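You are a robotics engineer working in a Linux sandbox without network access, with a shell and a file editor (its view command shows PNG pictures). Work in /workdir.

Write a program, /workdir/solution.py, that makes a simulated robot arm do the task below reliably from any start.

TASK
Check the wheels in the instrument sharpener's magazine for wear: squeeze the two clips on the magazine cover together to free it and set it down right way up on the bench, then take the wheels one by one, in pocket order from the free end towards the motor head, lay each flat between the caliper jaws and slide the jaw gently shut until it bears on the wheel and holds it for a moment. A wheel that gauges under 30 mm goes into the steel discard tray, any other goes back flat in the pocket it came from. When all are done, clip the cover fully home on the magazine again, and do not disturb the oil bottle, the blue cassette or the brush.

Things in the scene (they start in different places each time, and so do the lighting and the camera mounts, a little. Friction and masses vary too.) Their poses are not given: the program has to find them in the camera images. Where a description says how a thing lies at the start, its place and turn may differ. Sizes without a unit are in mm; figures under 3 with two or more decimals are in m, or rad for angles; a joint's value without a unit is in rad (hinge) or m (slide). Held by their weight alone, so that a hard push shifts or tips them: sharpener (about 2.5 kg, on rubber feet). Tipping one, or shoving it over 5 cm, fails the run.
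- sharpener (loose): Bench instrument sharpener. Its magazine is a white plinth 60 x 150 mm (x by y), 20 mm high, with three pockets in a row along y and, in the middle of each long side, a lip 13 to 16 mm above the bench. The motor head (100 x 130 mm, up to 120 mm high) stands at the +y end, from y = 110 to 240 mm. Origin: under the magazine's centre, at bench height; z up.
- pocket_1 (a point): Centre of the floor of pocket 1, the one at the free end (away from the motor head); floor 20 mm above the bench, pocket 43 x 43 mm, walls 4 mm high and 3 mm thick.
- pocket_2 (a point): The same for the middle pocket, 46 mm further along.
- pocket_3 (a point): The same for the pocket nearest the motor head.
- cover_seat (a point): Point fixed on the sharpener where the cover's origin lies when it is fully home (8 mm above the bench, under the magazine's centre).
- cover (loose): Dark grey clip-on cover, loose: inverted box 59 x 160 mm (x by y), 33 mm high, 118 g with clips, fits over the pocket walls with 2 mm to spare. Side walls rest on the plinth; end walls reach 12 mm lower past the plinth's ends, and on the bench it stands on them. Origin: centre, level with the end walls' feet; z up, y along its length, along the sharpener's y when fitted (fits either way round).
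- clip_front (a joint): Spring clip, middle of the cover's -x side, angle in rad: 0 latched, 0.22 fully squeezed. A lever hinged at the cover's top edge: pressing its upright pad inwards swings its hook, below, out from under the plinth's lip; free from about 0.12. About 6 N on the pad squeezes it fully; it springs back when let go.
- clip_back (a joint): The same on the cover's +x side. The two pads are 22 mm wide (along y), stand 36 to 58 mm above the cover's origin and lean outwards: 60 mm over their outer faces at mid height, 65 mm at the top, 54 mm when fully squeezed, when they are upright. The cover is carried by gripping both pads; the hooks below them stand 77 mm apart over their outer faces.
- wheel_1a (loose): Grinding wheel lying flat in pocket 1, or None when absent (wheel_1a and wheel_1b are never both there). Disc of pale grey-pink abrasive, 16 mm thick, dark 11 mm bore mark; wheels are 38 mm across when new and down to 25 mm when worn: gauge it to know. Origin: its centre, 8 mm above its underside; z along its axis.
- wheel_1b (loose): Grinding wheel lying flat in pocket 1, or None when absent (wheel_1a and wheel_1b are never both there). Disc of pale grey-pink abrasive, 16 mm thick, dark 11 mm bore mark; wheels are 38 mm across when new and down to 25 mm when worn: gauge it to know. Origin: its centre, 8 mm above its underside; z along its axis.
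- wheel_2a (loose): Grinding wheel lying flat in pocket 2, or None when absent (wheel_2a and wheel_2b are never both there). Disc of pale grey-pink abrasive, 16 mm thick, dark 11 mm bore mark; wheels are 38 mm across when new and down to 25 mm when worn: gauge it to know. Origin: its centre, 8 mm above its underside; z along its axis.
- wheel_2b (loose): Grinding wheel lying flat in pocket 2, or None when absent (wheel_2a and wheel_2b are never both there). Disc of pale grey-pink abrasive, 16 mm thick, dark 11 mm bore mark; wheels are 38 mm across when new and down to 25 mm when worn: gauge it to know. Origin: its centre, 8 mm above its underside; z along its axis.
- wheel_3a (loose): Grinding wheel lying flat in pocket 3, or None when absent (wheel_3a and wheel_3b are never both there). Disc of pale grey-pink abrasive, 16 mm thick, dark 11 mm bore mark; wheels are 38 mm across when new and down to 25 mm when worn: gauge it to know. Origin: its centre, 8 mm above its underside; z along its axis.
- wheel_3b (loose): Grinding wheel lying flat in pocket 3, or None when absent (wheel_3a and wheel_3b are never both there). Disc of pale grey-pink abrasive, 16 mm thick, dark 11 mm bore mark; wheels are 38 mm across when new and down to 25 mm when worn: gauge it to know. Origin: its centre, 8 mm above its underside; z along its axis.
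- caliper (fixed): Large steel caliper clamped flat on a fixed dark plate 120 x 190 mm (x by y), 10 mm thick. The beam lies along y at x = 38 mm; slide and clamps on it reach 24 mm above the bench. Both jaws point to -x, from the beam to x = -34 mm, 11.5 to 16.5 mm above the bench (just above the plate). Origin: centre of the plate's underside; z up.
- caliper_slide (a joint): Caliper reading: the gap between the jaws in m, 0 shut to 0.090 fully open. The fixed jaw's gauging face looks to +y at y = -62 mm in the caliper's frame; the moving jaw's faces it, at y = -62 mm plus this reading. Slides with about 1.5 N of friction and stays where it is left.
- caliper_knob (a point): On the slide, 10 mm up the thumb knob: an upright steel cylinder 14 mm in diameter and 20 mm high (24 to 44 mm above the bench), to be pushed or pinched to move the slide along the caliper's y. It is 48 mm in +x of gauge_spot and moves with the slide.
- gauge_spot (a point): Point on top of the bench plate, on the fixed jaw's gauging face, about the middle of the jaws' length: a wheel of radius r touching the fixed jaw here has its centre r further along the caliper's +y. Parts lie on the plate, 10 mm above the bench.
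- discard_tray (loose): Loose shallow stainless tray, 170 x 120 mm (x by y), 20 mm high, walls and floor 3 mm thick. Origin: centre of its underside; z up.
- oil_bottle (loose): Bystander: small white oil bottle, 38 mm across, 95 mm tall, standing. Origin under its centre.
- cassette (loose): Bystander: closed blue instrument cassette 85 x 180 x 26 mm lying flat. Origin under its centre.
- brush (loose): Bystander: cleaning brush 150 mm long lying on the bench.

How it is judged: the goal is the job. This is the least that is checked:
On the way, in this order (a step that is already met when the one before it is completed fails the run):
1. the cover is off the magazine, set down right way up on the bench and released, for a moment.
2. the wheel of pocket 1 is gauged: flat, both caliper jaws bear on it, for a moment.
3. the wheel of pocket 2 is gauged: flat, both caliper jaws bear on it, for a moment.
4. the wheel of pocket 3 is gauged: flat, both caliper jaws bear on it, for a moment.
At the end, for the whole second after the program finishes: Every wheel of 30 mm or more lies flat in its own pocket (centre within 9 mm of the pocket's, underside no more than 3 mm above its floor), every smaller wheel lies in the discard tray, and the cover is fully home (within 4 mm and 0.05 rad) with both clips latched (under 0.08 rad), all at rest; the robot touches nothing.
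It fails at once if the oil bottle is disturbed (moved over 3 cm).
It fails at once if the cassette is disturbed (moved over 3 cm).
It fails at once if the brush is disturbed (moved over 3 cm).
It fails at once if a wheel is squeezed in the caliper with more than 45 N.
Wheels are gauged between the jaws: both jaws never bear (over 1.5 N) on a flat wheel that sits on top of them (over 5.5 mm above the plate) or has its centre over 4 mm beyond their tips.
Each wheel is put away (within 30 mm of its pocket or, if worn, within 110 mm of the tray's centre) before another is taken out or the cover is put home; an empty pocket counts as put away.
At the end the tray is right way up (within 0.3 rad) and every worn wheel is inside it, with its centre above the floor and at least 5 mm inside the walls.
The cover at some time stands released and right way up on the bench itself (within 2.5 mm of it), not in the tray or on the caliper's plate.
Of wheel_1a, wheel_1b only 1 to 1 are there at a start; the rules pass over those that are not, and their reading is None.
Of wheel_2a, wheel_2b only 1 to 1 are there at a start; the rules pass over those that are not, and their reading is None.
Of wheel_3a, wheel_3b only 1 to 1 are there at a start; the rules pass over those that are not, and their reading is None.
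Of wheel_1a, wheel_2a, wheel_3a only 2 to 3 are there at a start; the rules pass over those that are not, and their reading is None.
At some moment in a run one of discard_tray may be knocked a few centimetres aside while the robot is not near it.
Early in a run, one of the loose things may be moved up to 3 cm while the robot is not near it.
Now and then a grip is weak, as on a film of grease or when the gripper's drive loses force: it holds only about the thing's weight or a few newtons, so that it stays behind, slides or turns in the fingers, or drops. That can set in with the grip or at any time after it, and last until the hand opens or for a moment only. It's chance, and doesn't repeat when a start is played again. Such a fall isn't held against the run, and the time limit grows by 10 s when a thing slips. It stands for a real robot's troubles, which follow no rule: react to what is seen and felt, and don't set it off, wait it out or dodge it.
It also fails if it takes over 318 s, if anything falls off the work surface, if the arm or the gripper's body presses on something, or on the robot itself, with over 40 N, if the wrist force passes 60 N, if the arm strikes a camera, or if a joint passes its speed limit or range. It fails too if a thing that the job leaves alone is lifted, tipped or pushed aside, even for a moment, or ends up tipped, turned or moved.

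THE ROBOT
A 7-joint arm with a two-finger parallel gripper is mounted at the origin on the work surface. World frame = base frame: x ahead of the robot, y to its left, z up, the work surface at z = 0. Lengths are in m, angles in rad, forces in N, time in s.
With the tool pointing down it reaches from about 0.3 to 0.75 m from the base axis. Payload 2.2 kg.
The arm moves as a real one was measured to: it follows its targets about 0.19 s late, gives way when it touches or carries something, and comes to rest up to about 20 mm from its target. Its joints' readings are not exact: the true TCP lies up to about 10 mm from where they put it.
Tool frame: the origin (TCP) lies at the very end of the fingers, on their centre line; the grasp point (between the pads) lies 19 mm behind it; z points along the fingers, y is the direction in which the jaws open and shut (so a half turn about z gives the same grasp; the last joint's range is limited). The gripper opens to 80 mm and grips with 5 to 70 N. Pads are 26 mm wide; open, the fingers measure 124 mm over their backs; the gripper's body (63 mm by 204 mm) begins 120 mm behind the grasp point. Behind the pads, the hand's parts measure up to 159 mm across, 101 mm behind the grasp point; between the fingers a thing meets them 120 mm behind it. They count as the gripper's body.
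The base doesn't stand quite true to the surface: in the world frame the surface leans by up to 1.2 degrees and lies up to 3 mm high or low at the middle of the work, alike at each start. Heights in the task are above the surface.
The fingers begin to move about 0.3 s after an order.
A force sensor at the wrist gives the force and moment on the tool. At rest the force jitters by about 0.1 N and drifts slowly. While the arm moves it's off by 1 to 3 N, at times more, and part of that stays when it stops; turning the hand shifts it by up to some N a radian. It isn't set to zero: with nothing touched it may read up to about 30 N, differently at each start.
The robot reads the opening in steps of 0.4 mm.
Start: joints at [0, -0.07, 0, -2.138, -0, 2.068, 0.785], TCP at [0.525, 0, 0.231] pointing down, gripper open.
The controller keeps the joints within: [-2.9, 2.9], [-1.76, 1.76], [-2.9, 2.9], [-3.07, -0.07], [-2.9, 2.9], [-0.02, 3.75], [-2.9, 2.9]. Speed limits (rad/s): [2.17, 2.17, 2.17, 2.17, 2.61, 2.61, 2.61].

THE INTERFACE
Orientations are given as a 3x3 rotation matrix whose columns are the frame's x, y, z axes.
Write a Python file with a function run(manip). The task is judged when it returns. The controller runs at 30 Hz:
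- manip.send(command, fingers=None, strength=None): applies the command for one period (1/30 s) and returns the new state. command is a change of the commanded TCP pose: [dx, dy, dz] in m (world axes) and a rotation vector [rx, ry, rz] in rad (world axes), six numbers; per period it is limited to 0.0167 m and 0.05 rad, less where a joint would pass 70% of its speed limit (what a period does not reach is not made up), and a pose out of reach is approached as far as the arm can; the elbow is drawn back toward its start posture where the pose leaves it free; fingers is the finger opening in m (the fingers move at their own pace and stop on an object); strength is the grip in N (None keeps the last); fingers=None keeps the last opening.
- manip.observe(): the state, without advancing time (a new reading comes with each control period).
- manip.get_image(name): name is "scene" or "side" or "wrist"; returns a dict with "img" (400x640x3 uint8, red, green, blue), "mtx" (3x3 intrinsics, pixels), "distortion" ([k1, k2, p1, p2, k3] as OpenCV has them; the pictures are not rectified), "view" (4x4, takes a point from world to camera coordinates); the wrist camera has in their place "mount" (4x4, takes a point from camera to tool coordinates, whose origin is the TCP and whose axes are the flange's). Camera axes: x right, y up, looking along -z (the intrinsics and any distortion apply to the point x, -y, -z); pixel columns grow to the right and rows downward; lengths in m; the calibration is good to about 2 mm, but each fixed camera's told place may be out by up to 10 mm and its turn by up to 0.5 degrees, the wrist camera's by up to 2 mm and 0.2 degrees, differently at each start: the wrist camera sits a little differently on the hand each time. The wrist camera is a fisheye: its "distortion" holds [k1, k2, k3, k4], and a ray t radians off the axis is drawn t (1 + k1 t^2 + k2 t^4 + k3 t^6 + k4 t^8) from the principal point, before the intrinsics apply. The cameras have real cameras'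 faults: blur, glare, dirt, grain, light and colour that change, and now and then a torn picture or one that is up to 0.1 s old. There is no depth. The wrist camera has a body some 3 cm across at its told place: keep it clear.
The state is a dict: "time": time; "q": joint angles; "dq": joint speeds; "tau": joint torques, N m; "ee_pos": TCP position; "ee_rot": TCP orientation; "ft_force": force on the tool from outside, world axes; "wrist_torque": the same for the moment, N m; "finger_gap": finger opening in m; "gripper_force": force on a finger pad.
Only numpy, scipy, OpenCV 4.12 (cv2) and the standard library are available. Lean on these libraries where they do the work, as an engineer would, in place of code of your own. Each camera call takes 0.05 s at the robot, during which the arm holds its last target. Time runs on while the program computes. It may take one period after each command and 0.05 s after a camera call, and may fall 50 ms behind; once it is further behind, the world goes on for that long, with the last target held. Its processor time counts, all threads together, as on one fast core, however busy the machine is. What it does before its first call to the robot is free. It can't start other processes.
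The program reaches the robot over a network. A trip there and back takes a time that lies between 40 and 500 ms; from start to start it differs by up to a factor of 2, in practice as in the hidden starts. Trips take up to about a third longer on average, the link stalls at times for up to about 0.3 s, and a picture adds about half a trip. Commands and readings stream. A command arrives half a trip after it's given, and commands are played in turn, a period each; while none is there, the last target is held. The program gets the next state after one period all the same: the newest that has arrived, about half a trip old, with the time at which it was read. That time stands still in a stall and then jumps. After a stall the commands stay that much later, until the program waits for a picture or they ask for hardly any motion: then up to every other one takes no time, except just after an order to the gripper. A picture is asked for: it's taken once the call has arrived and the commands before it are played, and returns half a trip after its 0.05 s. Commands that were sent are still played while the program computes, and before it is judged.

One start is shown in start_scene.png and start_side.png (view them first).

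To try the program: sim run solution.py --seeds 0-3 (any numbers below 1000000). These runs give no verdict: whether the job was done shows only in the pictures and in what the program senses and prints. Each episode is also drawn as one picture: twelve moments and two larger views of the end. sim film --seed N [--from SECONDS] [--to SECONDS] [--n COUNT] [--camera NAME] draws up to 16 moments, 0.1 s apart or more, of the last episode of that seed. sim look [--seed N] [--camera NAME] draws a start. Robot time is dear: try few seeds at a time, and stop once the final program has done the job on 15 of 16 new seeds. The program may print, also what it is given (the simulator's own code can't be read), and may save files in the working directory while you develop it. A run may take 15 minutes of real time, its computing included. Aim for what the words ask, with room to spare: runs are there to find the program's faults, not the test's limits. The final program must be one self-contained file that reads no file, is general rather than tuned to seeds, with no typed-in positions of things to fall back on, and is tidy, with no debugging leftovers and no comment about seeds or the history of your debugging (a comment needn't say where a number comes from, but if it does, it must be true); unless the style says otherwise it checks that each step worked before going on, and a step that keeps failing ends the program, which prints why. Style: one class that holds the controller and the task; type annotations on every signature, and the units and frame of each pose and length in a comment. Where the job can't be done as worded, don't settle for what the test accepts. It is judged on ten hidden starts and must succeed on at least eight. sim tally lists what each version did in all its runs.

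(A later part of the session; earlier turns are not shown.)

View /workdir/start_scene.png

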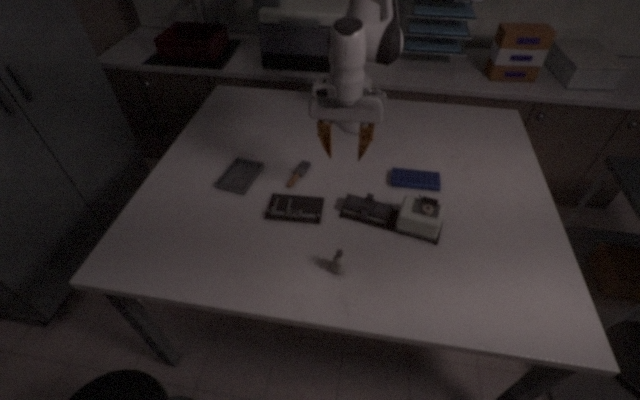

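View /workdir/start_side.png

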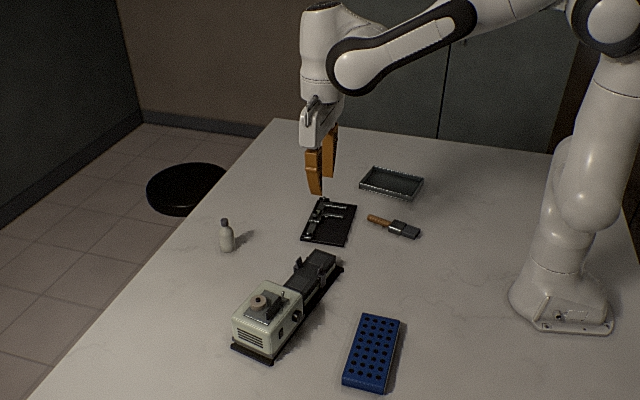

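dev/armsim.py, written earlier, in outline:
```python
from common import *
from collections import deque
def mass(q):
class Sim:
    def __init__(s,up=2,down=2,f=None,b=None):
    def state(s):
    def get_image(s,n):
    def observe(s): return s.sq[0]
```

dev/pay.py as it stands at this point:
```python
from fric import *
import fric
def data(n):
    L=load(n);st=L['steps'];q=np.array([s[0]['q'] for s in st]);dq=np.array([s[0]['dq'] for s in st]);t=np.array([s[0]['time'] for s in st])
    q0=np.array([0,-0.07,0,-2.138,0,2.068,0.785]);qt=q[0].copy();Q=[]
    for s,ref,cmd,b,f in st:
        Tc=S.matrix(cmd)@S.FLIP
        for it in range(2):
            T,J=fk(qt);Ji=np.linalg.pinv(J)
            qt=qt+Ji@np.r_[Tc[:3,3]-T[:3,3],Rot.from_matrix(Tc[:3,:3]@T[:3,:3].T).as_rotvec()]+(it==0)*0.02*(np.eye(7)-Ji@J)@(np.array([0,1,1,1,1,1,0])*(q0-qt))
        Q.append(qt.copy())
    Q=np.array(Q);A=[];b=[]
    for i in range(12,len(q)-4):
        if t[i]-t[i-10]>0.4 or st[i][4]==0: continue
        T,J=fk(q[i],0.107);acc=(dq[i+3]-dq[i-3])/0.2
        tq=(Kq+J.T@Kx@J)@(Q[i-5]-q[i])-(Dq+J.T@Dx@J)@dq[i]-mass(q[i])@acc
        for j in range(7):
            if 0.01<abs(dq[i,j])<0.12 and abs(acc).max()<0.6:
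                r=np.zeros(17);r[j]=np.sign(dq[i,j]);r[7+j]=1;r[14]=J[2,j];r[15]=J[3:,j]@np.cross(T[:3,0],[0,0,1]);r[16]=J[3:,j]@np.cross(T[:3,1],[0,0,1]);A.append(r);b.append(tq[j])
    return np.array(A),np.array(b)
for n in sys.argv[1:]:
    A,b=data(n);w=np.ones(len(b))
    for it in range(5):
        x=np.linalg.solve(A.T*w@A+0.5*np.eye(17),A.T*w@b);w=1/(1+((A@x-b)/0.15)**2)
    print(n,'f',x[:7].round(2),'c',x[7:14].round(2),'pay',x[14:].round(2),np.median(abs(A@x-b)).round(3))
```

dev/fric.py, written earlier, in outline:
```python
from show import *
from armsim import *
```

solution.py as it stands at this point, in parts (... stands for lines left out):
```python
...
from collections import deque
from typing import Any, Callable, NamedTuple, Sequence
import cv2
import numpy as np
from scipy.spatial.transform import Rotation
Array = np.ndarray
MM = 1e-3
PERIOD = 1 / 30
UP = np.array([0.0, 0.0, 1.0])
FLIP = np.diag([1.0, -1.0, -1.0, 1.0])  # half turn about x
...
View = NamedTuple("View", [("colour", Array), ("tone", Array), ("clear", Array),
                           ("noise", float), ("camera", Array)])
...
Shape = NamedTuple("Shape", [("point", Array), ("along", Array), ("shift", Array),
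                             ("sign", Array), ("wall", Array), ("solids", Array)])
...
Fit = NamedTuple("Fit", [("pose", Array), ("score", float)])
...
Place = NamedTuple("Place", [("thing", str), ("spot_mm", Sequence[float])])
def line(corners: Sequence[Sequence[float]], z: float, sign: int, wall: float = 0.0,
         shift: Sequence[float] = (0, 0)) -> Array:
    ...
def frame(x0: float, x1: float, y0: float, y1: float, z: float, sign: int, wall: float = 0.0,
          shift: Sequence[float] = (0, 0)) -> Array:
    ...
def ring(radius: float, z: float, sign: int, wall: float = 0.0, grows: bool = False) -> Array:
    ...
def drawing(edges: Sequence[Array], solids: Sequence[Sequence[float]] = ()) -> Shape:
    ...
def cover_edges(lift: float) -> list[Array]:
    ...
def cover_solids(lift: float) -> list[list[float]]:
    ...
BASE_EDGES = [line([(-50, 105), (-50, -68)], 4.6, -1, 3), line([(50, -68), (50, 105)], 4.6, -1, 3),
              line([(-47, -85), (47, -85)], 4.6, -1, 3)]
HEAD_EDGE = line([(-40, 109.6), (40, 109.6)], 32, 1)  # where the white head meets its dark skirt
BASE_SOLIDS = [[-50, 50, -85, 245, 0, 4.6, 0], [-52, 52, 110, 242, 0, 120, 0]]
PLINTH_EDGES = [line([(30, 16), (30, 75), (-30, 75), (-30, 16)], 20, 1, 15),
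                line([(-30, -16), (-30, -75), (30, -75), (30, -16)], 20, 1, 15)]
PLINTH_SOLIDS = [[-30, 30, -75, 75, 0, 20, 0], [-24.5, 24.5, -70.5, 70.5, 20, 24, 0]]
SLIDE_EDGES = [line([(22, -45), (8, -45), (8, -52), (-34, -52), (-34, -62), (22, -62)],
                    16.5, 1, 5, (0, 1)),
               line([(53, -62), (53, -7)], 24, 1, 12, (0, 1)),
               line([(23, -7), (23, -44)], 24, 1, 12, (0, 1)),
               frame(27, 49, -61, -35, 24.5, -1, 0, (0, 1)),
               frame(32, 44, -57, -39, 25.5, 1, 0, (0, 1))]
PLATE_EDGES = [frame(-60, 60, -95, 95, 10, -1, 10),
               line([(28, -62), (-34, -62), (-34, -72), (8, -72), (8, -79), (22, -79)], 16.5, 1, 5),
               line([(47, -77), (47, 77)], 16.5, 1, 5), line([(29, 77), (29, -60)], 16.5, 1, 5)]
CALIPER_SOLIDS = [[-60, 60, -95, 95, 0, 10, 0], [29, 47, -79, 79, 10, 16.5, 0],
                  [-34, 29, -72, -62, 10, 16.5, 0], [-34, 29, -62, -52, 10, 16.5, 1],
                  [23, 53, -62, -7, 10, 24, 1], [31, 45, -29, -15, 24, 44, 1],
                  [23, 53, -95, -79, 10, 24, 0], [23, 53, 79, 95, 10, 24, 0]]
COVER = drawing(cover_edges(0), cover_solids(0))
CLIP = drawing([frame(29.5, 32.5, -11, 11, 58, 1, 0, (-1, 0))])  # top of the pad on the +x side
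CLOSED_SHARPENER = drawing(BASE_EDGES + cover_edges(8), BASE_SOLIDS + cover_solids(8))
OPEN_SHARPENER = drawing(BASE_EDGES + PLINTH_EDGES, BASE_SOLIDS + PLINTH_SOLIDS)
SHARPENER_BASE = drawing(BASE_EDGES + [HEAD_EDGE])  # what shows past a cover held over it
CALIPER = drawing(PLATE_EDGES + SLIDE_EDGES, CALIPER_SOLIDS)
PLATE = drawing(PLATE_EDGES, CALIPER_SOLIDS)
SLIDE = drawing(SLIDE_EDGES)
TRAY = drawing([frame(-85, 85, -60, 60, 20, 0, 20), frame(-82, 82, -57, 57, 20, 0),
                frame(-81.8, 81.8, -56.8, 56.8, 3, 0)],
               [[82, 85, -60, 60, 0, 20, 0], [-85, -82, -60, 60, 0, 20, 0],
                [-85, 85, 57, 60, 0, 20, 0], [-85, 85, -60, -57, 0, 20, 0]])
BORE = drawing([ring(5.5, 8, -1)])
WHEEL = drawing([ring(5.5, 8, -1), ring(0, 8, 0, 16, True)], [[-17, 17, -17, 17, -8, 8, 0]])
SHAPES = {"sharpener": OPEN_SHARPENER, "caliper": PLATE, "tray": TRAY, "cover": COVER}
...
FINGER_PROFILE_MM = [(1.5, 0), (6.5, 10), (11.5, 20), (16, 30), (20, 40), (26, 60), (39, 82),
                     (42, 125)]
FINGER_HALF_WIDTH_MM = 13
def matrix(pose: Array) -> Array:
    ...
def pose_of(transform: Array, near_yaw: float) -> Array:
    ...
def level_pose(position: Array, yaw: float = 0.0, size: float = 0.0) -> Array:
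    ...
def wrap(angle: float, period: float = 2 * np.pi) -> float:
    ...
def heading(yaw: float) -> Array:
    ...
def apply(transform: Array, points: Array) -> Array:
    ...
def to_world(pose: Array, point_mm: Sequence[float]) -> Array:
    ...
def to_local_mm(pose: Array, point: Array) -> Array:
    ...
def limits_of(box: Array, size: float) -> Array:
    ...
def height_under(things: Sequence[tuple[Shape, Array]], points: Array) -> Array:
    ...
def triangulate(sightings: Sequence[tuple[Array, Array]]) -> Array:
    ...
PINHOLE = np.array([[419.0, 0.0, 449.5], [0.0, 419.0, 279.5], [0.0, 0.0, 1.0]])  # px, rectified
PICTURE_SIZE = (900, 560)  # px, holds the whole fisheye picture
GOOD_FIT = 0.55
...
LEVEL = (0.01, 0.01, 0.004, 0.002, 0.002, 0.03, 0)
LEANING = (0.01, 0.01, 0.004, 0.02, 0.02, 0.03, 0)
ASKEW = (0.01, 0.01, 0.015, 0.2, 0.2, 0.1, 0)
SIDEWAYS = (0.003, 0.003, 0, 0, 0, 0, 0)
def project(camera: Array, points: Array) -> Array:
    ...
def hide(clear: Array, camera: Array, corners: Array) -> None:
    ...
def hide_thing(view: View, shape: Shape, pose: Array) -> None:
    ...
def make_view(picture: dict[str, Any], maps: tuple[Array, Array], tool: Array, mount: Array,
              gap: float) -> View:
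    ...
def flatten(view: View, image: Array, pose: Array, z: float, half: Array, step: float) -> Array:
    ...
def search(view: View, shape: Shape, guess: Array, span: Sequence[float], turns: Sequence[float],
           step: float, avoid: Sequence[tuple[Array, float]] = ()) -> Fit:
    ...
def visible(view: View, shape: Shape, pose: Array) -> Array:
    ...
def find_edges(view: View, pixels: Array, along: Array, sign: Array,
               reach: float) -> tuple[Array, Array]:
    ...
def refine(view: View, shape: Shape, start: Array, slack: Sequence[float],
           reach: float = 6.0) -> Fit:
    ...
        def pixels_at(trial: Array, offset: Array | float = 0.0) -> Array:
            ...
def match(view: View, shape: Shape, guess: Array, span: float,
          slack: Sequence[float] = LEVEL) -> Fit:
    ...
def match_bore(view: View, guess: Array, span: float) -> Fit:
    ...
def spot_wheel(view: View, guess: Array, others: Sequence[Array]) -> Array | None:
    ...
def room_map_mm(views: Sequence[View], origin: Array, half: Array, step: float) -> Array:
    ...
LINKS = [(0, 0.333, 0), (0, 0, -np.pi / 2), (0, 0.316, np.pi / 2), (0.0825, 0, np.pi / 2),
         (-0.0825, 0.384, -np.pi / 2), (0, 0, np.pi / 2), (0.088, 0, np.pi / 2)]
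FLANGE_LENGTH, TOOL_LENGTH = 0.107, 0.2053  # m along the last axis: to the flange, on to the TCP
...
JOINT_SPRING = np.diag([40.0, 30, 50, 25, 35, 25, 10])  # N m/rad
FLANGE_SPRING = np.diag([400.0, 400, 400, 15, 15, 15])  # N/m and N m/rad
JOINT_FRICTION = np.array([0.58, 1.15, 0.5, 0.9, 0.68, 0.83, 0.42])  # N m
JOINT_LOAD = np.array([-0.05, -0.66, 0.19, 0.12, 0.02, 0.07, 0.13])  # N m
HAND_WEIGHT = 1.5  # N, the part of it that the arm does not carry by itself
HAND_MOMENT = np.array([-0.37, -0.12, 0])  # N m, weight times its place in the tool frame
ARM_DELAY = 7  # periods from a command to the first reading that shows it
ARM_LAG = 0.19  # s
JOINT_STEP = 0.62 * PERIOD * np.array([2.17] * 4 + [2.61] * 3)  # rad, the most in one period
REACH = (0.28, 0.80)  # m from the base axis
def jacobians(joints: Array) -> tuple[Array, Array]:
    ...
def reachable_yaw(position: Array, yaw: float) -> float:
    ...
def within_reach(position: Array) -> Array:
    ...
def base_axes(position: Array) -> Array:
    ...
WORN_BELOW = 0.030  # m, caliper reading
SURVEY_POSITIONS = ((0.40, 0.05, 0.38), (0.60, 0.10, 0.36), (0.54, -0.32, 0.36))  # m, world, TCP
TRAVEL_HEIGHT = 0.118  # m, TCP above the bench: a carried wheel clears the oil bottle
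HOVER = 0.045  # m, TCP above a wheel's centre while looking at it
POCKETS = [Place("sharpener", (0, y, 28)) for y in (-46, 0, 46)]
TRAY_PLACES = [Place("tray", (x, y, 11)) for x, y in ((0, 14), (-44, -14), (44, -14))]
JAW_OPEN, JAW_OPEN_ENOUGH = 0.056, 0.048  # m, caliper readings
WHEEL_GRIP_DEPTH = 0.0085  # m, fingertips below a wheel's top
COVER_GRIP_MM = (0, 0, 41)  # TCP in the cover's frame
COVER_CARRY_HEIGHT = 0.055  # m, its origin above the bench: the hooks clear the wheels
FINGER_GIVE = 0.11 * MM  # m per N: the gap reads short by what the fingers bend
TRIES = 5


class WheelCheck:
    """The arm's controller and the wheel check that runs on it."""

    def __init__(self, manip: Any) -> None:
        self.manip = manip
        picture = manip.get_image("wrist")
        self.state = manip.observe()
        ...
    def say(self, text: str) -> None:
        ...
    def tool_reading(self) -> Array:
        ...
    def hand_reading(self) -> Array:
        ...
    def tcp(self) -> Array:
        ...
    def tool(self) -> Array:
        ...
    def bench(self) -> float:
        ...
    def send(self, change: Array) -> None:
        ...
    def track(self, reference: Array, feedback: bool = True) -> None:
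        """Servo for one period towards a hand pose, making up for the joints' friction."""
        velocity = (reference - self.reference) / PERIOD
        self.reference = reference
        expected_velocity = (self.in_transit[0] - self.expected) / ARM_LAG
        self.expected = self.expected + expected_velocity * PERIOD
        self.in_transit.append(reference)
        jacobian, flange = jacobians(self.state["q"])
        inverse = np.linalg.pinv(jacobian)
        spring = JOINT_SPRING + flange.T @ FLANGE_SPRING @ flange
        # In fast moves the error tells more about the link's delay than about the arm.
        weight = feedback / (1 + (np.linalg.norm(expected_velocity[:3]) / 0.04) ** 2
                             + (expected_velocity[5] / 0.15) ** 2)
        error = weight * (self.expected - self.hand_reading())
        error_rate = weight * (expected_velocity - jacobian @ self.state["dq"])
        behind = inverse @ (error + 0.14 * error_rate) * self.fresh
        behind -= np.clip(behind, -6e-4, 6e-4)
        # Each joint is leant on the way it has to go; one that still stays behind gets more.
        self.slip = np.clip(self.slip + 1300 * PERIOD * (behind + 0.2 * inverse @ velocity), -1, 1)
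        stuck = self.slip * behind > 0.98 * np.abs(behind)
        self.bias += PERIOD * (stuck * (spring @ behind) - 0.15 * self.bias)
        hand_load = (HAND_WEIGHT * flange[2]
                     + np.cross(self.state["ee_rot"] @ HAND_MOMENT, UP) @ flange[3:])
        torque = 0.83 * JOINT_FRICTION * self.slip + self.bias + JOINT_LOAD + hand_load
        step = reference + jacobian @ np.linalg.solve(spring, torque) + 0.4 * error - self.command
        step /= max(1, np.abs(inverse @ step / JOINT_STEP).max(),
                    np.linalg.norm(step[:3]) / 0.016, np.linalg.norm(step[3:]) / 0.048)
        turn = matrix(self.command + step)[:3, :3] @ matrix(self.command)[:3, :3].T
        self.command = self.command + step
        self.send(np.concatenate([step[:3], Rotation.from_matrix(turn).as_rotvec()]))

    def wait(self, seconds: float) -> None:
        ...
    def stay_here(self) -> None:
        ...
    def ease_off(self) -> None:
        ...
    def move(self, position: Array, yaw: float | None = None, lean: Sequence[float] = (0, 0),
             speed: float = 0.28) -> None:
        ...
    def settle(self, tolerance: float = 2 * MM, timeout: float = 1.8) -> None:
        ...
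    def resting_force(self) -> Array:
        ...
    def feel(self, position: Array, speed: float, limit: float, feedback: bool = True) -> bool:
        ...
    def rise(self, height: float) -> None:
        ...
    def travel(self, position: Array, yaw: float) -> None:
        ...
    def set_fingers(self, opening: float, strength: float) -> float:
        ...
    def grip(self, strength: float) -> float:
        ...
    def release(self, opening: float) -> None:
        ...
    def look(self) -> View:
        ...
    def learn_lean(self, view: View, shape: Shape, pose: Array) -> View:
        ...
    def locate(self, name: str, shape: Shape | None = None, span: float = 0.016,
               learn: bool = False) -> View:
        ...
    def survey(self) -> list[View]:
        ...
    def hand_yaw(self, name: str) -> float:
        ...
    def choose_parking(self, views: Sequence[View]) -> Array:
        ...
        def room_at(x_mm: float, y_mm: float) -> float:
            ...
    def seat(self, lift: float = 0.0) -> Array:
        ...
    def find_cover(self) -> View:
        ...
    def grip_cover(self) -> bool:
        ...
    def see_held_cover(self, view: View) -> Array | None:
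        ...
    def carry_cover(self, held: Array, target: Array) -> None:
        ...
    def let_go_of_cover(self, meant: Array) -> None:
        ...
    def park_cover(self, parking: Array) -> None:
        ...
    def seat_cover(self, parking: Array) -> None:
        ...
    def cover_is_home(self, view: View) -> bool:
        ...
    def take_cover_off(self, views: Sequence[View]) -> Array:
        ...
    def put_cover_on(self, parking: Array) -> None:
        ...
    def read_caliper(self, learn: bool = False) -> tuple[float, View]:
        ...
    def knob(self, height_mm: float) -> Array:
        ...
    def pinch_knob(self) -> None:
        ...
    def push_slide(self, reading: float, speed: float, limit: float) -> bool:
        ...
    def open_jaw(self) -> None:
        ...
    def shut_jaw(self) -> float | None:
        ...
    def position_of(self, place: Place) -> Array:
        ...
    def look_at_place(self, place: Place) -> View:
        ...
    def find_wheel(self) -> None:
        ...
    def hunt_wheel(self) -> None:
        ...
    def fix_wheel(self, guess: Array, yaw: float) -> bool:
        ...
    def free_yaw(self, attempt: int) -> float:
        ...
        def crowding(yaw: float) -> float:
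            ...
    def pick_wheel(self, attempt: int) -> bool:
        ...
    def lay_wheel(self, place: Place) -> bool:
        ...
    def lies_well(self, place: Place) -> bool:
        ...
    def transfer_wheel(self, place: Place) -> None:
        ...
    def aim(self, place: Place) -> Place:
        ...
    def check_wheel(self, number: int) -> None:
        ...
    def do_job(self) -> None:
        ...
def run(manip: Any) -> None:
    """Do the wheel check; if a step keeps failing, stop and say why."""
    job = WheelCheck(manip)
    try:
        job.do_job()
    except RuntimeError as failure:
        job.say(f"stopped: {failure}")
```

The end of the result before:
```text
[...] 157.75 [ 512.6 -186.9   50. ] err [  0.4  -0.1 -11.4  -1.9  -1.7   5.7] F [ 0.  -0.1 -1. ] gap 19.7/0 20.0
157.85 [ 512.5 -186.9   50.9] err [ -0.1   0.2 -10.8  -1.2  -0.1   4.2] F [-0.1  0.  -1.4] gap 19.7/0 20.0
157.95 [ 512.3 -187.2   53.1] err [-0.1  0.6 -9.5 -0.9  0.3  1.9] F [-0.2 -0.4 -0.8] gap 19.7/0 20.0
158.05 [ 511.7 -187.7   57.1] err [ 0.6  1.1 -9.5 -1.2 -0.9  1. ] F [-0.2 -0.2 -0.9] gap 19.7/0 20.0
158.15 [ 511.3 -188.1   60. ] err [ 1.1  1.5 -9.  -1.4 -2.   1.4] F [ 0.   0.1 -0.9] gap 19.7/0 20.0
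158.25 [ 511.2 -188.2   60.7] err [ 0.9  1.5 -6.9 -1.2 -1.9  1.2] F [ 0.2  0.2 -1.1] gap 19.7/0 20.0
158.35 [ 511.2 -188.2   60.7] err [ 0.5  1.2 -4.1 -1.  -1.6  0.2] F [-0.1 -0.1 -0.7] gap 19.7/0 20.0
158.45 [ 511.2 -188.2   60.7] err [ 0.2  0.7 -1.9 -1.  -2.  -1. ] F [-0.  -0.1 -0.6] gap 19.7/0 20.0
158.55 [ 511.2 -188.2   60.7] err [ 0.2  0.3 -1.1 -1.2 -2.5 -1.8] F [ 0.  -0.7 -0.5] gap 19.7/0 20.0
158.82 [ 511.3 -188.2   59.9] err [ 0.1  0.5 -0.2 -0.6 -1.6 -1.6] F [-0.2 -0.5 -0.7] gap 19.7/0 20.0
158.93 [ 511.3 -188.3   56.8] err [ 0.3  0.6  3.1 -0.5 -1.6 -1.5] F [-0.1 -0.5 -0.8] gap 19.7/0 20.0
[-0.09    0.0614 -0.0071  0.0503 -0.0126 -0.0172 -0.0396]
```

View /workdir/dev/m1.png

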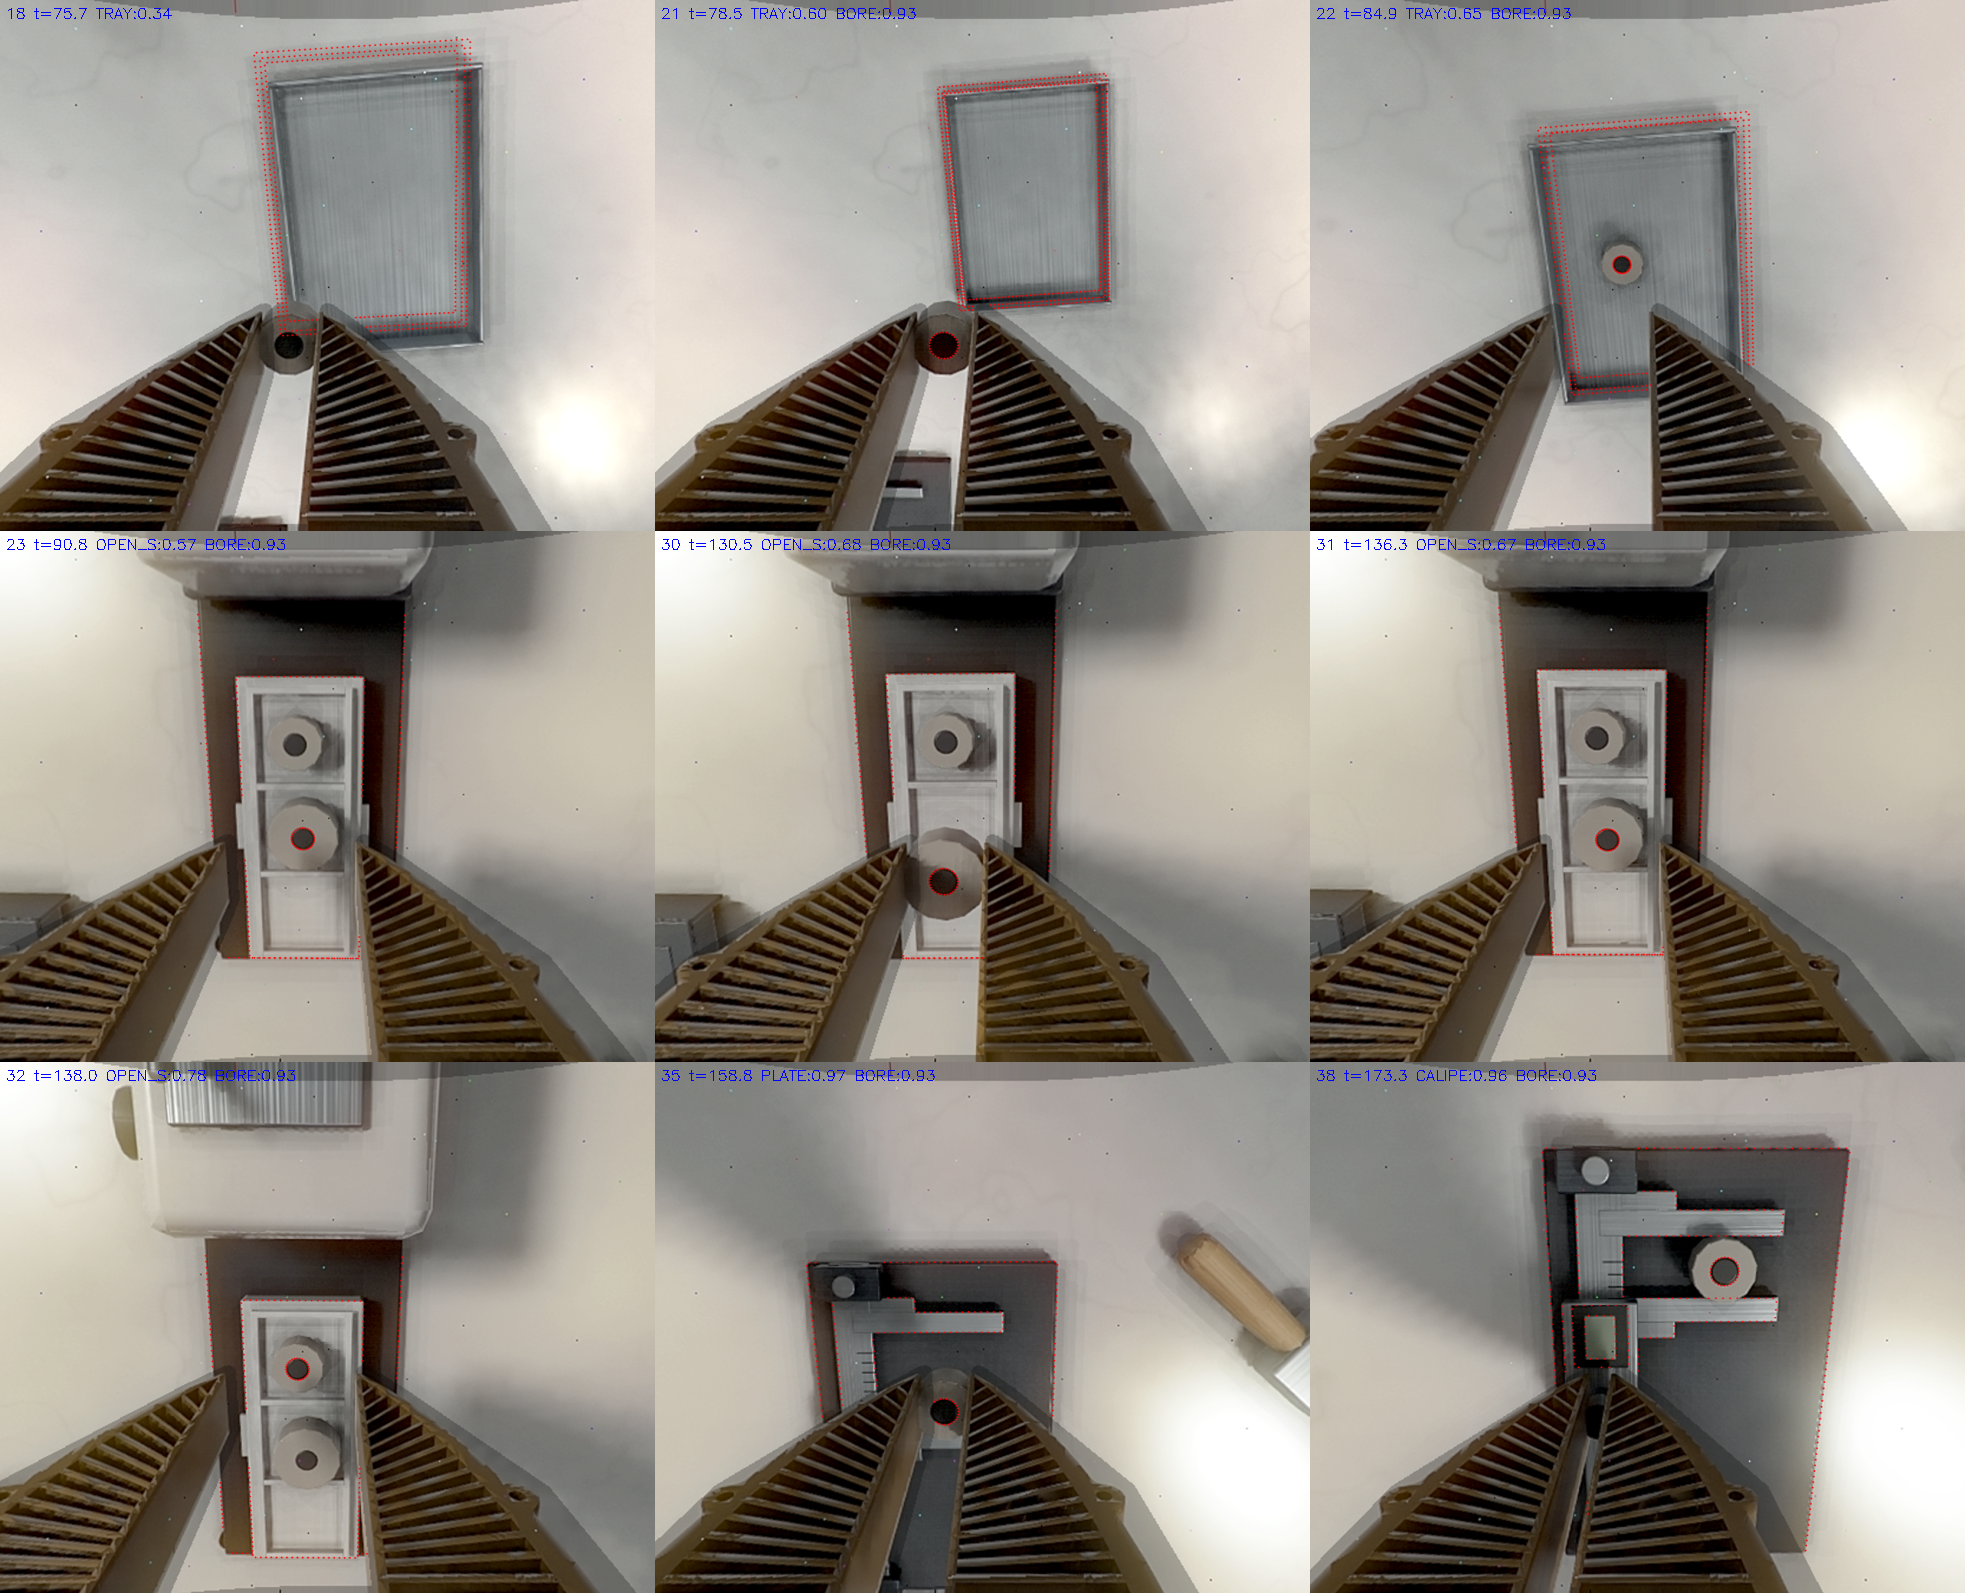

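```bash
cd /workdir/dev; cat > osc.py <<'E'
import sys,re
from armsim import *
cv2.setNumThreads(1)
src=open('/workdir/solution.py').read()
def mod(reps):
    s=src
    for a,b in reps:
        assert a in s,a
        s=s.replace(a,b)
    ns={'__name__':'x'};exec(s,ns);return ns
def trial(S,seed,pr=False):
    r=np.random.default_rng(seed);lat=[(3,2),(2,1),(3,2),(4,3),(4,2),(5,3)][seed%6]
    m=Sim(*lat)
    if seed: m.f*=r.uniform(0.87,1.13,7);m.b+=r.normal(0,0.07,7);m.pay*=r.uniform(0.8,1.2,3)
    j=S['WheelCheck'](m);j.poses['sharpener']=np.zeros(7);res=[]
    for n in range(3):
        p=np.r_[r.uniform(0.45,0.65),r.uniform(0,0.25) if n%2 else r.uniform(-0.25,-0.05),0.075];y=(1.57 if n%2 else -1.5)+r.uniform(-.3,.3)
        if seed==0: p=np.array([(0.511,-0.187,0.06),(0.635,0.209,0.075)][n%2])
        t0=m.t;k=len(m.log);j.travel(p,y)
        if pr and n==1: print(np.array([s['ee_pos']-p for s in m.log[k+105::3]])[:,1].round(4)*1000)
        m.get_image('w');ta=m.t;mv=np.linalg.norm(m.log[-1]['ee_pos']-m.log[-5]['ee_pos'])*1000
        p=p+np.r_[r.normal(0,0.003,2),-0.035];j.move(p);j.settle(0.0009);tb=m.t
        k=len(m.log);j.feel(p-(0,0,0.018),0.016,5);E=np.array([s['ee_pos']-p for s in m.log[k:]])
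        h=np.linalg.norm(E[:,:2],axis=1)*1000;yaw=abs(j.hand_reading()[5]-y)
        res.append([ta-t0,tb-ta,mv,h.mean(),h.max(),yaw*100]);j.rise(0.06);j.wait(3)
    return res
def ev(reps):
    S=mod(reps);R=np.vstack([trial(S,i,i==0) for i in range(8)]);return [b[-60:] for a,b in reps],R.mean(0).round(2),R.max(0).round(2)
N=lambda g:("(behind + 0.2 * inverse @ velocity)",f"(behind + 0.2 * inverse @ velocity + {g}*(self.state['dq']-inverse@jacobian@self.state['dq']))")
F=lambda j:("0.83 * JOINT_FRICTION",f"np.array({j}) * JOINT_FRICTION")
if __name__=='__main__':
    from multiprocessing import Pool
    with Pool(4) as p:
        for r in p.imap(ev,eval(sys.argv[1])): print(*r)
E
export OMP_NUM_THREADS=1; python3 osc.py "[[],[N(0.2)],[N(0.6)],[F([.83,.83,.83,.83,.55,.83,.83])],[N(0.4),F([.83,.83,.83,.83,.6,.83,.83])],[F([.5,.83,.5,.83,.7,.83,.83])],[N(0.4),F([.7,.83,.7,.83,.7,.83,.83])],[N(0.4),('0.14 * error_rate','0.05 * error_rate')]]"; python3 pay.py 2
```

```text
[-85.9 -72.  -58.2 -44.3 -30.8 -18.7  -9.1  -2.2   1.3   1.2  -0.5  -1.2  -1.2  -0.9  -0.5  -0.2  -0.2  -0.3  -0.3]
[-85.6 -71.7 -58.  -44.7 -31.8 -19.9  -9.6  -2.3   1.7   1.7   0.   -1.2  -1.8  -1.6  -1.1  -0.8  -0.7  -0.8  -0.7]
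[-85.8 -72.  -58.1 -44.3 -30.7 -18.6  -8.9  -1.6   2.1   1.9   0.   -1.6  -2.7  -3.2  -3.3  -3.4  -2.9  -1.8  -0.1   0.6  -0.5]
[-85.9 -72.1 -58.4 -44.9 -31.9 -20.   -9.6  -2.3   1.7   1.7   0.1  -1.2  -1.6  -1.3  -0.8  -0.5  -0.5  -0.6  -0.4]
[-87.7 -73.7 -59.8 -45.8 -31.4 -17.8  -7.5  -0.1   3.5   3.3   1.5   0.1  -0.5  -0.4  -0.3  -0.3  -0.3  -0.4  -0.3]
[-86.2 -72.3 -58.4 -44.6 -31.  -18.9  -9.2  -1.9   1.8   1.6  -0.2  -1.7  -2.7  -3.1  -3.1  -3.1  -2.7  -1.9  -0.6   0.2  -0.3]
[-85.2 -71.4 -57.5 -43.7 -30.1 -18.   -8.3  -1.    2.6   2.5   0.6  -1.   -2.2  -2.8  -2.9  -2.9  -2.7  -2.   -0.8  -0.   -0.5]
[-85.9 -72.  -58.3 -45.  -32.1 -20.1  -9.7  -2.4   1.6   1.7   0.1  -1.1  -1.3  -1.   -0.6  -0.3  -0.2  -0.3  -0.2]
[] [4.73 2.05 1.41 0.85 1.55 0.15] [6.4  2.57 3.07 1.45 2.77 0.4 ]
[" + 0.2*(self.state['dq']-inverse@jacobian@self.state['dq']))"] [4.58 1.7  1.15 0.58 0.89 0.1 ] [5.6  2.4  2.73 1.03 1.77 0.21]
[" + 0.6*(self.state['dq']-inverse@jacobian@self.state['dq']))"] [4.67 1.76 1.06 0.6  0.93 0.09] [6.07 2.53 2.57 1.11 1.86 0.21]
['[0.83, 0.83, 0.83, 0.83, 0.55, 0.83, 0.83]) * JOINT_FRICTION'] [4.62 2.11 1.23 0.81 1.4  0.16] [5.97 2.57 2.82 1.27 2.39 0.75]
[" + 0.4*(self.state['dq']-inverse@jacobian@self.state['dq']))", '([0.83, 0.83, 0.83, 0.83, 0.6, 0.83, 0.83]) * JOINT_FRICTION'] [4.59 1.72 1.21 0.62 0.94 0.08] [5.8  2.4  2.62 1.05 1.84 0.21]
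['ay([0.5, 0.83, 0.5, 0.83, 0.7, 0.83, 0.83]) * JOINT_FRICTION'] [4.77 2.12 1.22 0.77 1.3  0.18] [6.73 2.57 3.   1.13 2.01 0.65]
[" + 0.4*(self.state['dq']-inverse@jacobian@self.state['dq']))", 'ay([0.7, 0.83, 0.7, 0.83, 0.7, 0.83, 0.83]) * JOINT_FRICTION'] [4.59 1.73 1.2  0.61 0.92 0.09] [5.77 2.4  2.6  1.05 1.79 0.2 ]
[" + 0.4*(self.state['dq']-inverse@jacobian@self.state['dq']))", '0.05 * error_rate'] [4.58 1.81 1.18 0.66 1.03 0.09] [5.63 2.57 2.7  1.21 1.81 0.21]
2 f [0.59 1.15 0.42 0.9  0.62 0.84 0.44] c [ 0.09 -0.28 -0.01 -0.13  0.06  0.01  0.09] pay [ 2.02 -0.33 -0.1 ] 0.057
```

```bash
cd /workdir/dev; cat > t3.py <<'E'
from fric import *
L=load(sys.argv[1]);st=L['steps'];q=np.array([s[0]['q'] for s in st]);dq=np.array([s[0]['dq'] for s in st]);t=np.array([s[0]['time'] for s in st])
for i in range(len(t)):
    if float(sys.argv[2])<t[i]<float(sys.argv[3]):
        s,ref,cmd,b,f=st[i];T=np.eye(4);T[:3,:3]=s['ee_rot'];T[:3,3]=s['ee_pos'];p=S.pose_of(T@S.FLIP,ref[5])
        print('%.2f'%t[i],'cmd-ref',((cmd-ref)*1e3)[[1,3,5]].round(1),'err',((p-ref)*1e3)[[1,3,5]].round(1),'dq',(dq[i]*1e3).round(),'tau',s['tau'][[0,2,4,6]].round(2),q[i][[0,2,4]].round(3))
E
python3 t3.py 2 128.4 130.5
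```

```text
128.43 cmd-ref [ -1.7 -10.6  -5.2] err [ -2.9  -8.8 -12.1] dq [ 114.  126. -134.  -51.   -1.  187.    2.] tau [ 0.45  3.55  0.76 -0.16] [ 0.106  0.249 -0.175]
128.47 cmd-ref [ -1.7 -10.4  -4.3] err [ -2.9  -9.3 -11.9] dq [ 107.  130. -126.  -51.   -1.  182.   -1.] tau [ 0.45  3.41  0.73 -0.16] [ 0.11   0.244 -0.175]
128.50 cmd-ref [ -1.7 -10.1  -3.3] err [ -2.9  -9.8 -11.6] dq [ 102.  130. -118.  -43.   -0.  174.    0.] tau [ 0.41  3.53  0.7  -0.17] [ 0.113  0.24  -0.175]
128.53 cmd-ref [-1.7 -9.4 -1.9] err [ -2.9 -10.3 -11.3] dq [ 100.  128. -113.  -37.    1.  159.    1.] tau [ 0.33  3.46  0.85 -0.22] [ 0.117  0.236 -0.175]
128.57 cmd-ref [-1.5 -8.2 -0.2] err [ -2.9 -10.9 -11. ] dq [  96.  123. -108.  -32.    2.  146.   -1.] tau [ 0.29  3.37  0.89 -0.2 ] [ 0.12   0.233 -0.175]
128.60 cmd-ref [-1.5 -7.1  1.7] err [ -2.9 -11.5 -10.7] dq [  91.  111. -104.  -24.   -0.  128.   -0.] tau [ 0.27  3.37  1.01 -0.33] [ 0.123  0.229 -0.175]
128.63 cmd-ref [-1.4 -5.7  3.9] err [ -2.9 -12.1 -10.5] dq [  89.   99. -101.  -15.    2.  109.   -1.] tau [ 0.27  3.31  1.05 -0.28] [ 0.126  0.226 -0.175]
128.67 cmd-ref [-1.3 -3.9  6.4] err [ -3.  -12.9 -10.2] dq [ 83.  85. -97. -10.  -1.  91.   2.] tau [ 0.31  3.29  1.14 -0.37] [ 0.129  0.223 -0.175]
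128.70 cmd-ref [-1.2 -1.5  9.4] err [ -3.1 -13.7 -10.1] dq [ 79.  69. -85.  -2.  -2.  69.  -4.] tau [ 0.29  3.31  1.22 -0.44] [ 0.132  0.22  -0.175]
128.73 cmd-ref [-0.9  1.5 12. ] err [ -3.1 -14.5  -9.9] dq [ 70.  56. -79.   0.   1.  57.  -1.] tau [ 0.21  3.24  1.22 -0.45] [ 0.134  0.217 -0.175]
128.77 cmd-ref [-0.4  4.8 11.3] err [ -3.2 -15.1  -9.6] dq [ 63.  31. -70.  -2.  25.  25. -25.] tau [ 0.24  3.26  1.32 -0.43] [ 0.136  0.214 -0.175]
128.80 cmd-ref [ 0.3  8.6 10.7] err [ -3.2 -15.3  -9. ] dq [ 55.  14. -62.   1.  52.  -3. -57.] tau [ 0.17  3.13  1.26 -0.42] [ 0.138  0.212 -0.174]
128.83 cmd-ref [ 0.9 12.7 10. ] err [ -3.1 -14.8  -7.8] dq [ 45.  -2. -55.  -0.  80.   3. -93.] tau [ 0.08  3.18  1.31 -0.44] [ 0.14   0.21  -0.172]
128.87 cmd-ref [ 1.1 13.9 10.1] err [ -2.8 -13.4  -6.2] dq [  32.   -2.  -40.    1.  101.    1. -119.] tau [ 0.04  2.96  1.3  -0.47] [ 0.141  0.209 -0.169]
128.90 cmd-ref [ 1.2 14.6  9.7] err [ -2.4 -11.3  -4.2] dq [  19.    2.  -27.    2.  121.   -1. -140.] tau [-0.05  2.86  1.2  -0.44] [ 0.142  0.208 -0.165]
128.93 cmd-ref [ 1.1 14.4  7.4] err [-1.9 -8.7 -2.4] dq [  14.   -3.  -26.    2.  139.    4. -137.] tau [ 0.18  2.87  1.27 -0.39] [ 0.143  0.207 -0.161]
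128.97 cmd-ref [ 0.8 11.7  4. ] err [-1.3 -5.6 -1.3] dq [   7.   -0.  -20.   -0.  155.    0. -133.] tau [ 0.17  2.83  1.22 -0.52] [ 0.143  0.206 -0.156]
129.00 cmd-ref [-0.1  6.3 -0.1] err [-0.7 -2.2 -0.6] dq [   5.   -0.  -18.   -2.  156.    1. -125.] tau [ 0.19  2.81  1.23 -0.48] [ 0.143  0.205 -0.151]
129.03 cmd-ref [-1.4 -1.9 -4.9] err [-0.2  1.  -0.1] dq [   5.   -2.  -23.    0.  138.   -3. -113.] tau [ 0.35  2.8   1.27 -0.44] [ 0.143  0.205 -0.146]
129.07 cmd-ref [ -2.8 -11.  -10.4] err [0.1 3.6 0.3] dq [ 14.  -2. -35.  -1. 116.  -2. -90.] tau [ 0.51  2.92  1.26 -0.39] [ 0.144  0.204 -0.141]
129.10 cmd-ref [ -3.5 -15.8 -11.4] err [0.3 5.5 0.1] dq [ 28.  -7. -47.   2.  87.   7. -56.] tau [ 0.59  2.88  1.17 -0.47] [ 0.144  0.202 -0.138]
129.13 cmd-ref [ -3.7 -17.4 -11.4] err [ 0.3  6.4 -0.8] dq [ 47.  -5. -66.  -1.  48.  21.  -5.] tau [ 0.93  2.95  1.19 -0.42] [ 0.146  0.2   -0.136]
129.17 cmd-ref [ -3.8 -18.2 -11. ] err [-0.   6.1 -1.6] dq [ 72. -12. -95.   3.   5.  35.  -1.] tau [ 0.97  2.91  1.15 -0.22] [ 0.148  0.198 -0.135]
129.20 cmd-ref [ -3.7 -18.4 -10.6] err [-0.5  4.8 -1.8] dq [ 105.  -15. -128.   -1.    0.   34.   -0.] tau [0.99 2.84 0.96 0.11] [ 0.15   0.194 -0.135]
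129.23 cmd-ref [ -3.4 -17.4 -10.7] err [-1.   2.8 -1.9] dq [ 137.  -19. -163.   -2.    2.   28.   -1.] tau [1.14 2.89 0.68 0.18] [ 0.154  0.189 -0.135]
129.27 cmd-ref [ -2.6 -13.9  -9.9] err [-1.6  0.3 -1.8] dq [ 158.  -20. -179.    3.   -1.   21.   -0.] tau [0.91 2.98 0.49 0.2 ] [ 0.159  0.184 -0.135]
129.30 cmd-ref [-1.4 -7.9 -8.5] err [-2.1 -2.4 -1.5] dq [ 162.  -19. -176.    1.   -0.   13.   -2.] tau [0.64 2.9  0.46 0.12] [ 0.165  0.178 -0.135]
129.33 cmd-ref [-0.1 -0.2 -6.7] err [-2.4 -5.  -1. ] dq [ 152.  -14. -156.   -0.    0.    6.   -1.] tau [0.46 2.72 0.62 0.1 ] [ 0.17   0.172 -0.135]
129.37 cmd-ref [ 1.2  8.  -4.5] err [-2.6 -7.3 -0.3] dq [ 139.  -18. -135.   -1.    1.   -3.   -1.] tau [0.32 2.57 0.67 0.33] [ 0.175  0.167 -0.135]
129.40 cmd-ref [ 1.5 11.6 -0.1] err [-2.6 -9.2  0.5] dq [ 120.  -16. -109.    2.   -1.    1.   -0.] tau [0.08 2.34 0.93 0.2 ] [ 0.179  0.163 -0.135]
129.43 cmd-ref [ 1.6 14.9  4.5] err [ -2.4 -10.8   1.3] dq [ 95. -11. -78.   1.   0.  -0.   0.] tau [0.02 2.2  1.15 0.2 ] [ 0.183  0.16  -0.135]
129.47 cmd-ref [ 1.5 17.7  7.1] err [ -2.  -11.5   2. ] dq [ 67.  -9. -45.   3.  26.   2.  -0.] tau [-0.18  2.13  1.39  0.1 ] [ 0.185  0.158 -0.134]
129.50 cmd-ref [ 1.3 18.8  6.6] err [ -1.3 -10.6   1.6] dq [ 32.  -5. -16.  -1.  89.  -0.   1.] tau [-0.37  2.03  1.3  -0.09] [ 0.187  0.157 -0.133]
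129.53 cmd-ref [ 0.9 18.6  6.9] err [-0.3 -8.  -0.1] dq [ 17.  -3.   1.  -1. 135.   0.  -0.] tau [-0.31  2.03  1.32 -0.29] [ 0.188  0.157 -0.129]
129.57 cmd-ref [-0.  15.5  8.5] err [ 0.7 -4.7 -2.4] dq [  6.  -1.  -1.  -3. 134.  -0. -26.] tau [-0.38  1.94  1.21 -0.55] [ 0.188  0.157 -0.124]
129.60 cmd-ref [-1.2 10.7 10.9] err [ 1.5 -1.5 -3.5] dq [ -4.  -1.  -4.   4. 129.   1. -74.] tau [-0.58  1.83  1.27 -0.41] [ 0.188  0.157 -0.12 ]
129.63 cmd-ref [-2.6  4.7 12.7] err [ 2.1  1.6 -3.3] dq [   0.   -0.  -10.    2.  131.    0. -110.] tau [-0.68  1.81  1.25 -0.47] [ 0.188  0.157 -0.115]
129.67 cmd-ref [-4.  -3.  10.7] err [ 2.5  4.5 -2.8] dq [   0.   -0.  -16.    0.  122.    1. -105.] tau [-0.62  1.77  1.19 -0.43] [ 0.188  0.156 -0.111]
129.70 cmd-ref [-4.7 -8.3  6.3] err [ 2.7  6.7 -2.3] dq [ -1.  -1. -25.  -1.  92.  -2. -92.] tau [-0.41  1.78  1.08 -0.46] [ 0.188  0.155 -0.108]
129.73 cmd-ref [ -4.9 -11.6   0.5] err [ 2.5  8.  -1.7] dq [  0.   1. -28.   1.  47.   1. -76.] tau [-0.12  1.75  1.15 -0.4 ] [ 0.188  0.155 -0.105]
129.77 cmd-ref [ -4.8 -14.2  -5.6] err [ 2.   7.9 -0.7] dq [  1.   2. -36.   0.  -5.  -1. -59.] tau [ 0.16  1.74  1.12 -0.42] [ 0.188  0.154 -0.105]
129.80 cmd-ref [ -4.4 -15.7 -11.1] err [ 1.1  7.2 -0.1] dq [ 15.  -1. -54.   1.   1.  -0. -41.] tau [ 0.57  1.94  0.82 -0.33] [ 0.188  0.152 -0.105]
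129.83 cmd-ref [ -4.  -16.  -11.3] err [ 0.2  6.  -0.3] dq [ 41.  -1. -86.  -1.   2.   1.  -3.] tau [ 0.83  2.01  0.54 -0.3 ] [ 0.189  0.15  -0.105]
129.87 cmd-ref [ -3.5 -15.8 -11. ] err [-0.8  4.4 -1.2] dq [  70.   -3. -112.   -3.    0.    2.    1.] tau [ 1.08  2.31  0.34 -0.28] [ 0.191  0.147 -0.105]
129.90 cmd-ref [ -2.8 -14.9 -10.5] err [-1.8  2.5 -1.9] dq [  93.   -3. -125.   -0.   -1.    3.    0.] tau [ 1.22  2.3   0.4  -0.03] [ 0.194  0.143 -0.105]
129.93 cmd-ref [ -1.9 -12.4 -10.6] err [-2.6  0.4 -2.4] dq [ 108.   -5. -133.   -1.   -0.    4.    0.] tau [1.19 2.31 0.39 0.16] [ 0.197  0.138 -0.105]
129.97 cmd-ref [ -0.8  -8.4 -10.2] err [-3.2 -1.8 -2.4] dq [ 112.   -4. -130.    1.   -1.    4.   -1.] tau [1.19 2.35 0.49 0.29] [ 0.201  0.134 -0.105]
130.00 cmd-ref [ 0.3 -3.4 -9.7] err [-3.5 -3.8 -2.1] dq [ 112.   -5. -117.   -2.   -1.    7.    1.] tau [0.94 2.27 0.52 0.24] [ 0.205  0.13  -0.105]
130.03 cmd-ref [ 1.4  2.3 -9. ] err [-3.5 -5.5 -1.5] dq [ 109.   -2. -100.   -0.    2.    5.   -1.] tau [0.81 2.16 0.57 0.24] [ 0.209  0.126 -0.105]
130.07 cmd-ref [ 2.4  8.4 -8.2] err [-3.3 -6.9 -0.6] dq [ 98.  -3. -79.   1.  -0.   6.  -2.] tau [0.62 1.97 0.77 0.27] [ 0.212  0.123 -0.105]
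130.10 cmd-ref [ 2.8 12.1 -6.7] err [-2.9 -8.   0.5] dq [ 84.  -5. -57.   0.   2.   5.  -0.] tau [0.38 1.81 0.97 0.21] [ 0.215  0.121 -0.105]
130.13 cmd-ref [ 2.5 13.9 -4.6] err [-2.3 -8.7  1.7] dq [ 67.  -4. -35.   0.   1.   2.  -2.] tau [0.11 1.5  1.17 0.26] [ 0.218  0.119 -0.105]
130.17 cmd-ref [ 2.1 15.4 -2.9] err [-1.6 -8.9  2.8] dq [ 49.  -5. -14.  -1.  18.   1.   1.] tau [-0.14  1.39  1.27  0.16] [ 0.22   0.118 -0.104]
130.20 cmd-ref [ 1.6 16.5 -1. ] err [-0.6 -8.   3.1] dq [31. -7.  3. -0. 61.  0.  1.] tau [-0.23  1.25  1.41  0.01] [ 0.221  0.118 -0.103]
130.23 cmd-ref [ 1.  16.9  1.6] err [ 0.4 -5.9  2.3] dq [ 19.  -5.  -0.   0. 103.  -1.  -2.] tau [-0.42  1.31  1.27 -0.16] [ 0.222  0.118 -0.1  ]
130.27 cmd-ref [ 0.1 15.   5.4] err [ 1.5 -3.3  0.6] dq [ 14.  -8.  -0.  -1. 111.   1.  -0.] tau [-0.56  1.21  1.21 -0.29] [ 0.223  0.118 -0.097]
130.30 cmd-ref [-1.2 11.1  9.1] err [ 2.2 -0.7 -1.3] dq [ 1. -6.  1.  2. 99. -0.  1.] tau [-0.39  1.23  1.23 -0.46] [ 0.223  0.118 -0.093]
130.33 cmd-ref [-2.4  6.1 11.4] err [ 2.8  1.6 -3.3] dq [ 2. -4. -9.  1. 85. -2.  2.] tau [-0.4   1.08  1.21 -0.46] [ 0.223  0.118 -0.09 ]
130.37 cmd-ref [-3.6  1.1 13.8] err [ 3.   3.4 -4.9] dq [  0.  -8. -13.  -2.  71.   1. -20.] tau [-0.48  1.15  1.16 -0.49] [ 0.223  0.118 -0.088]
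```

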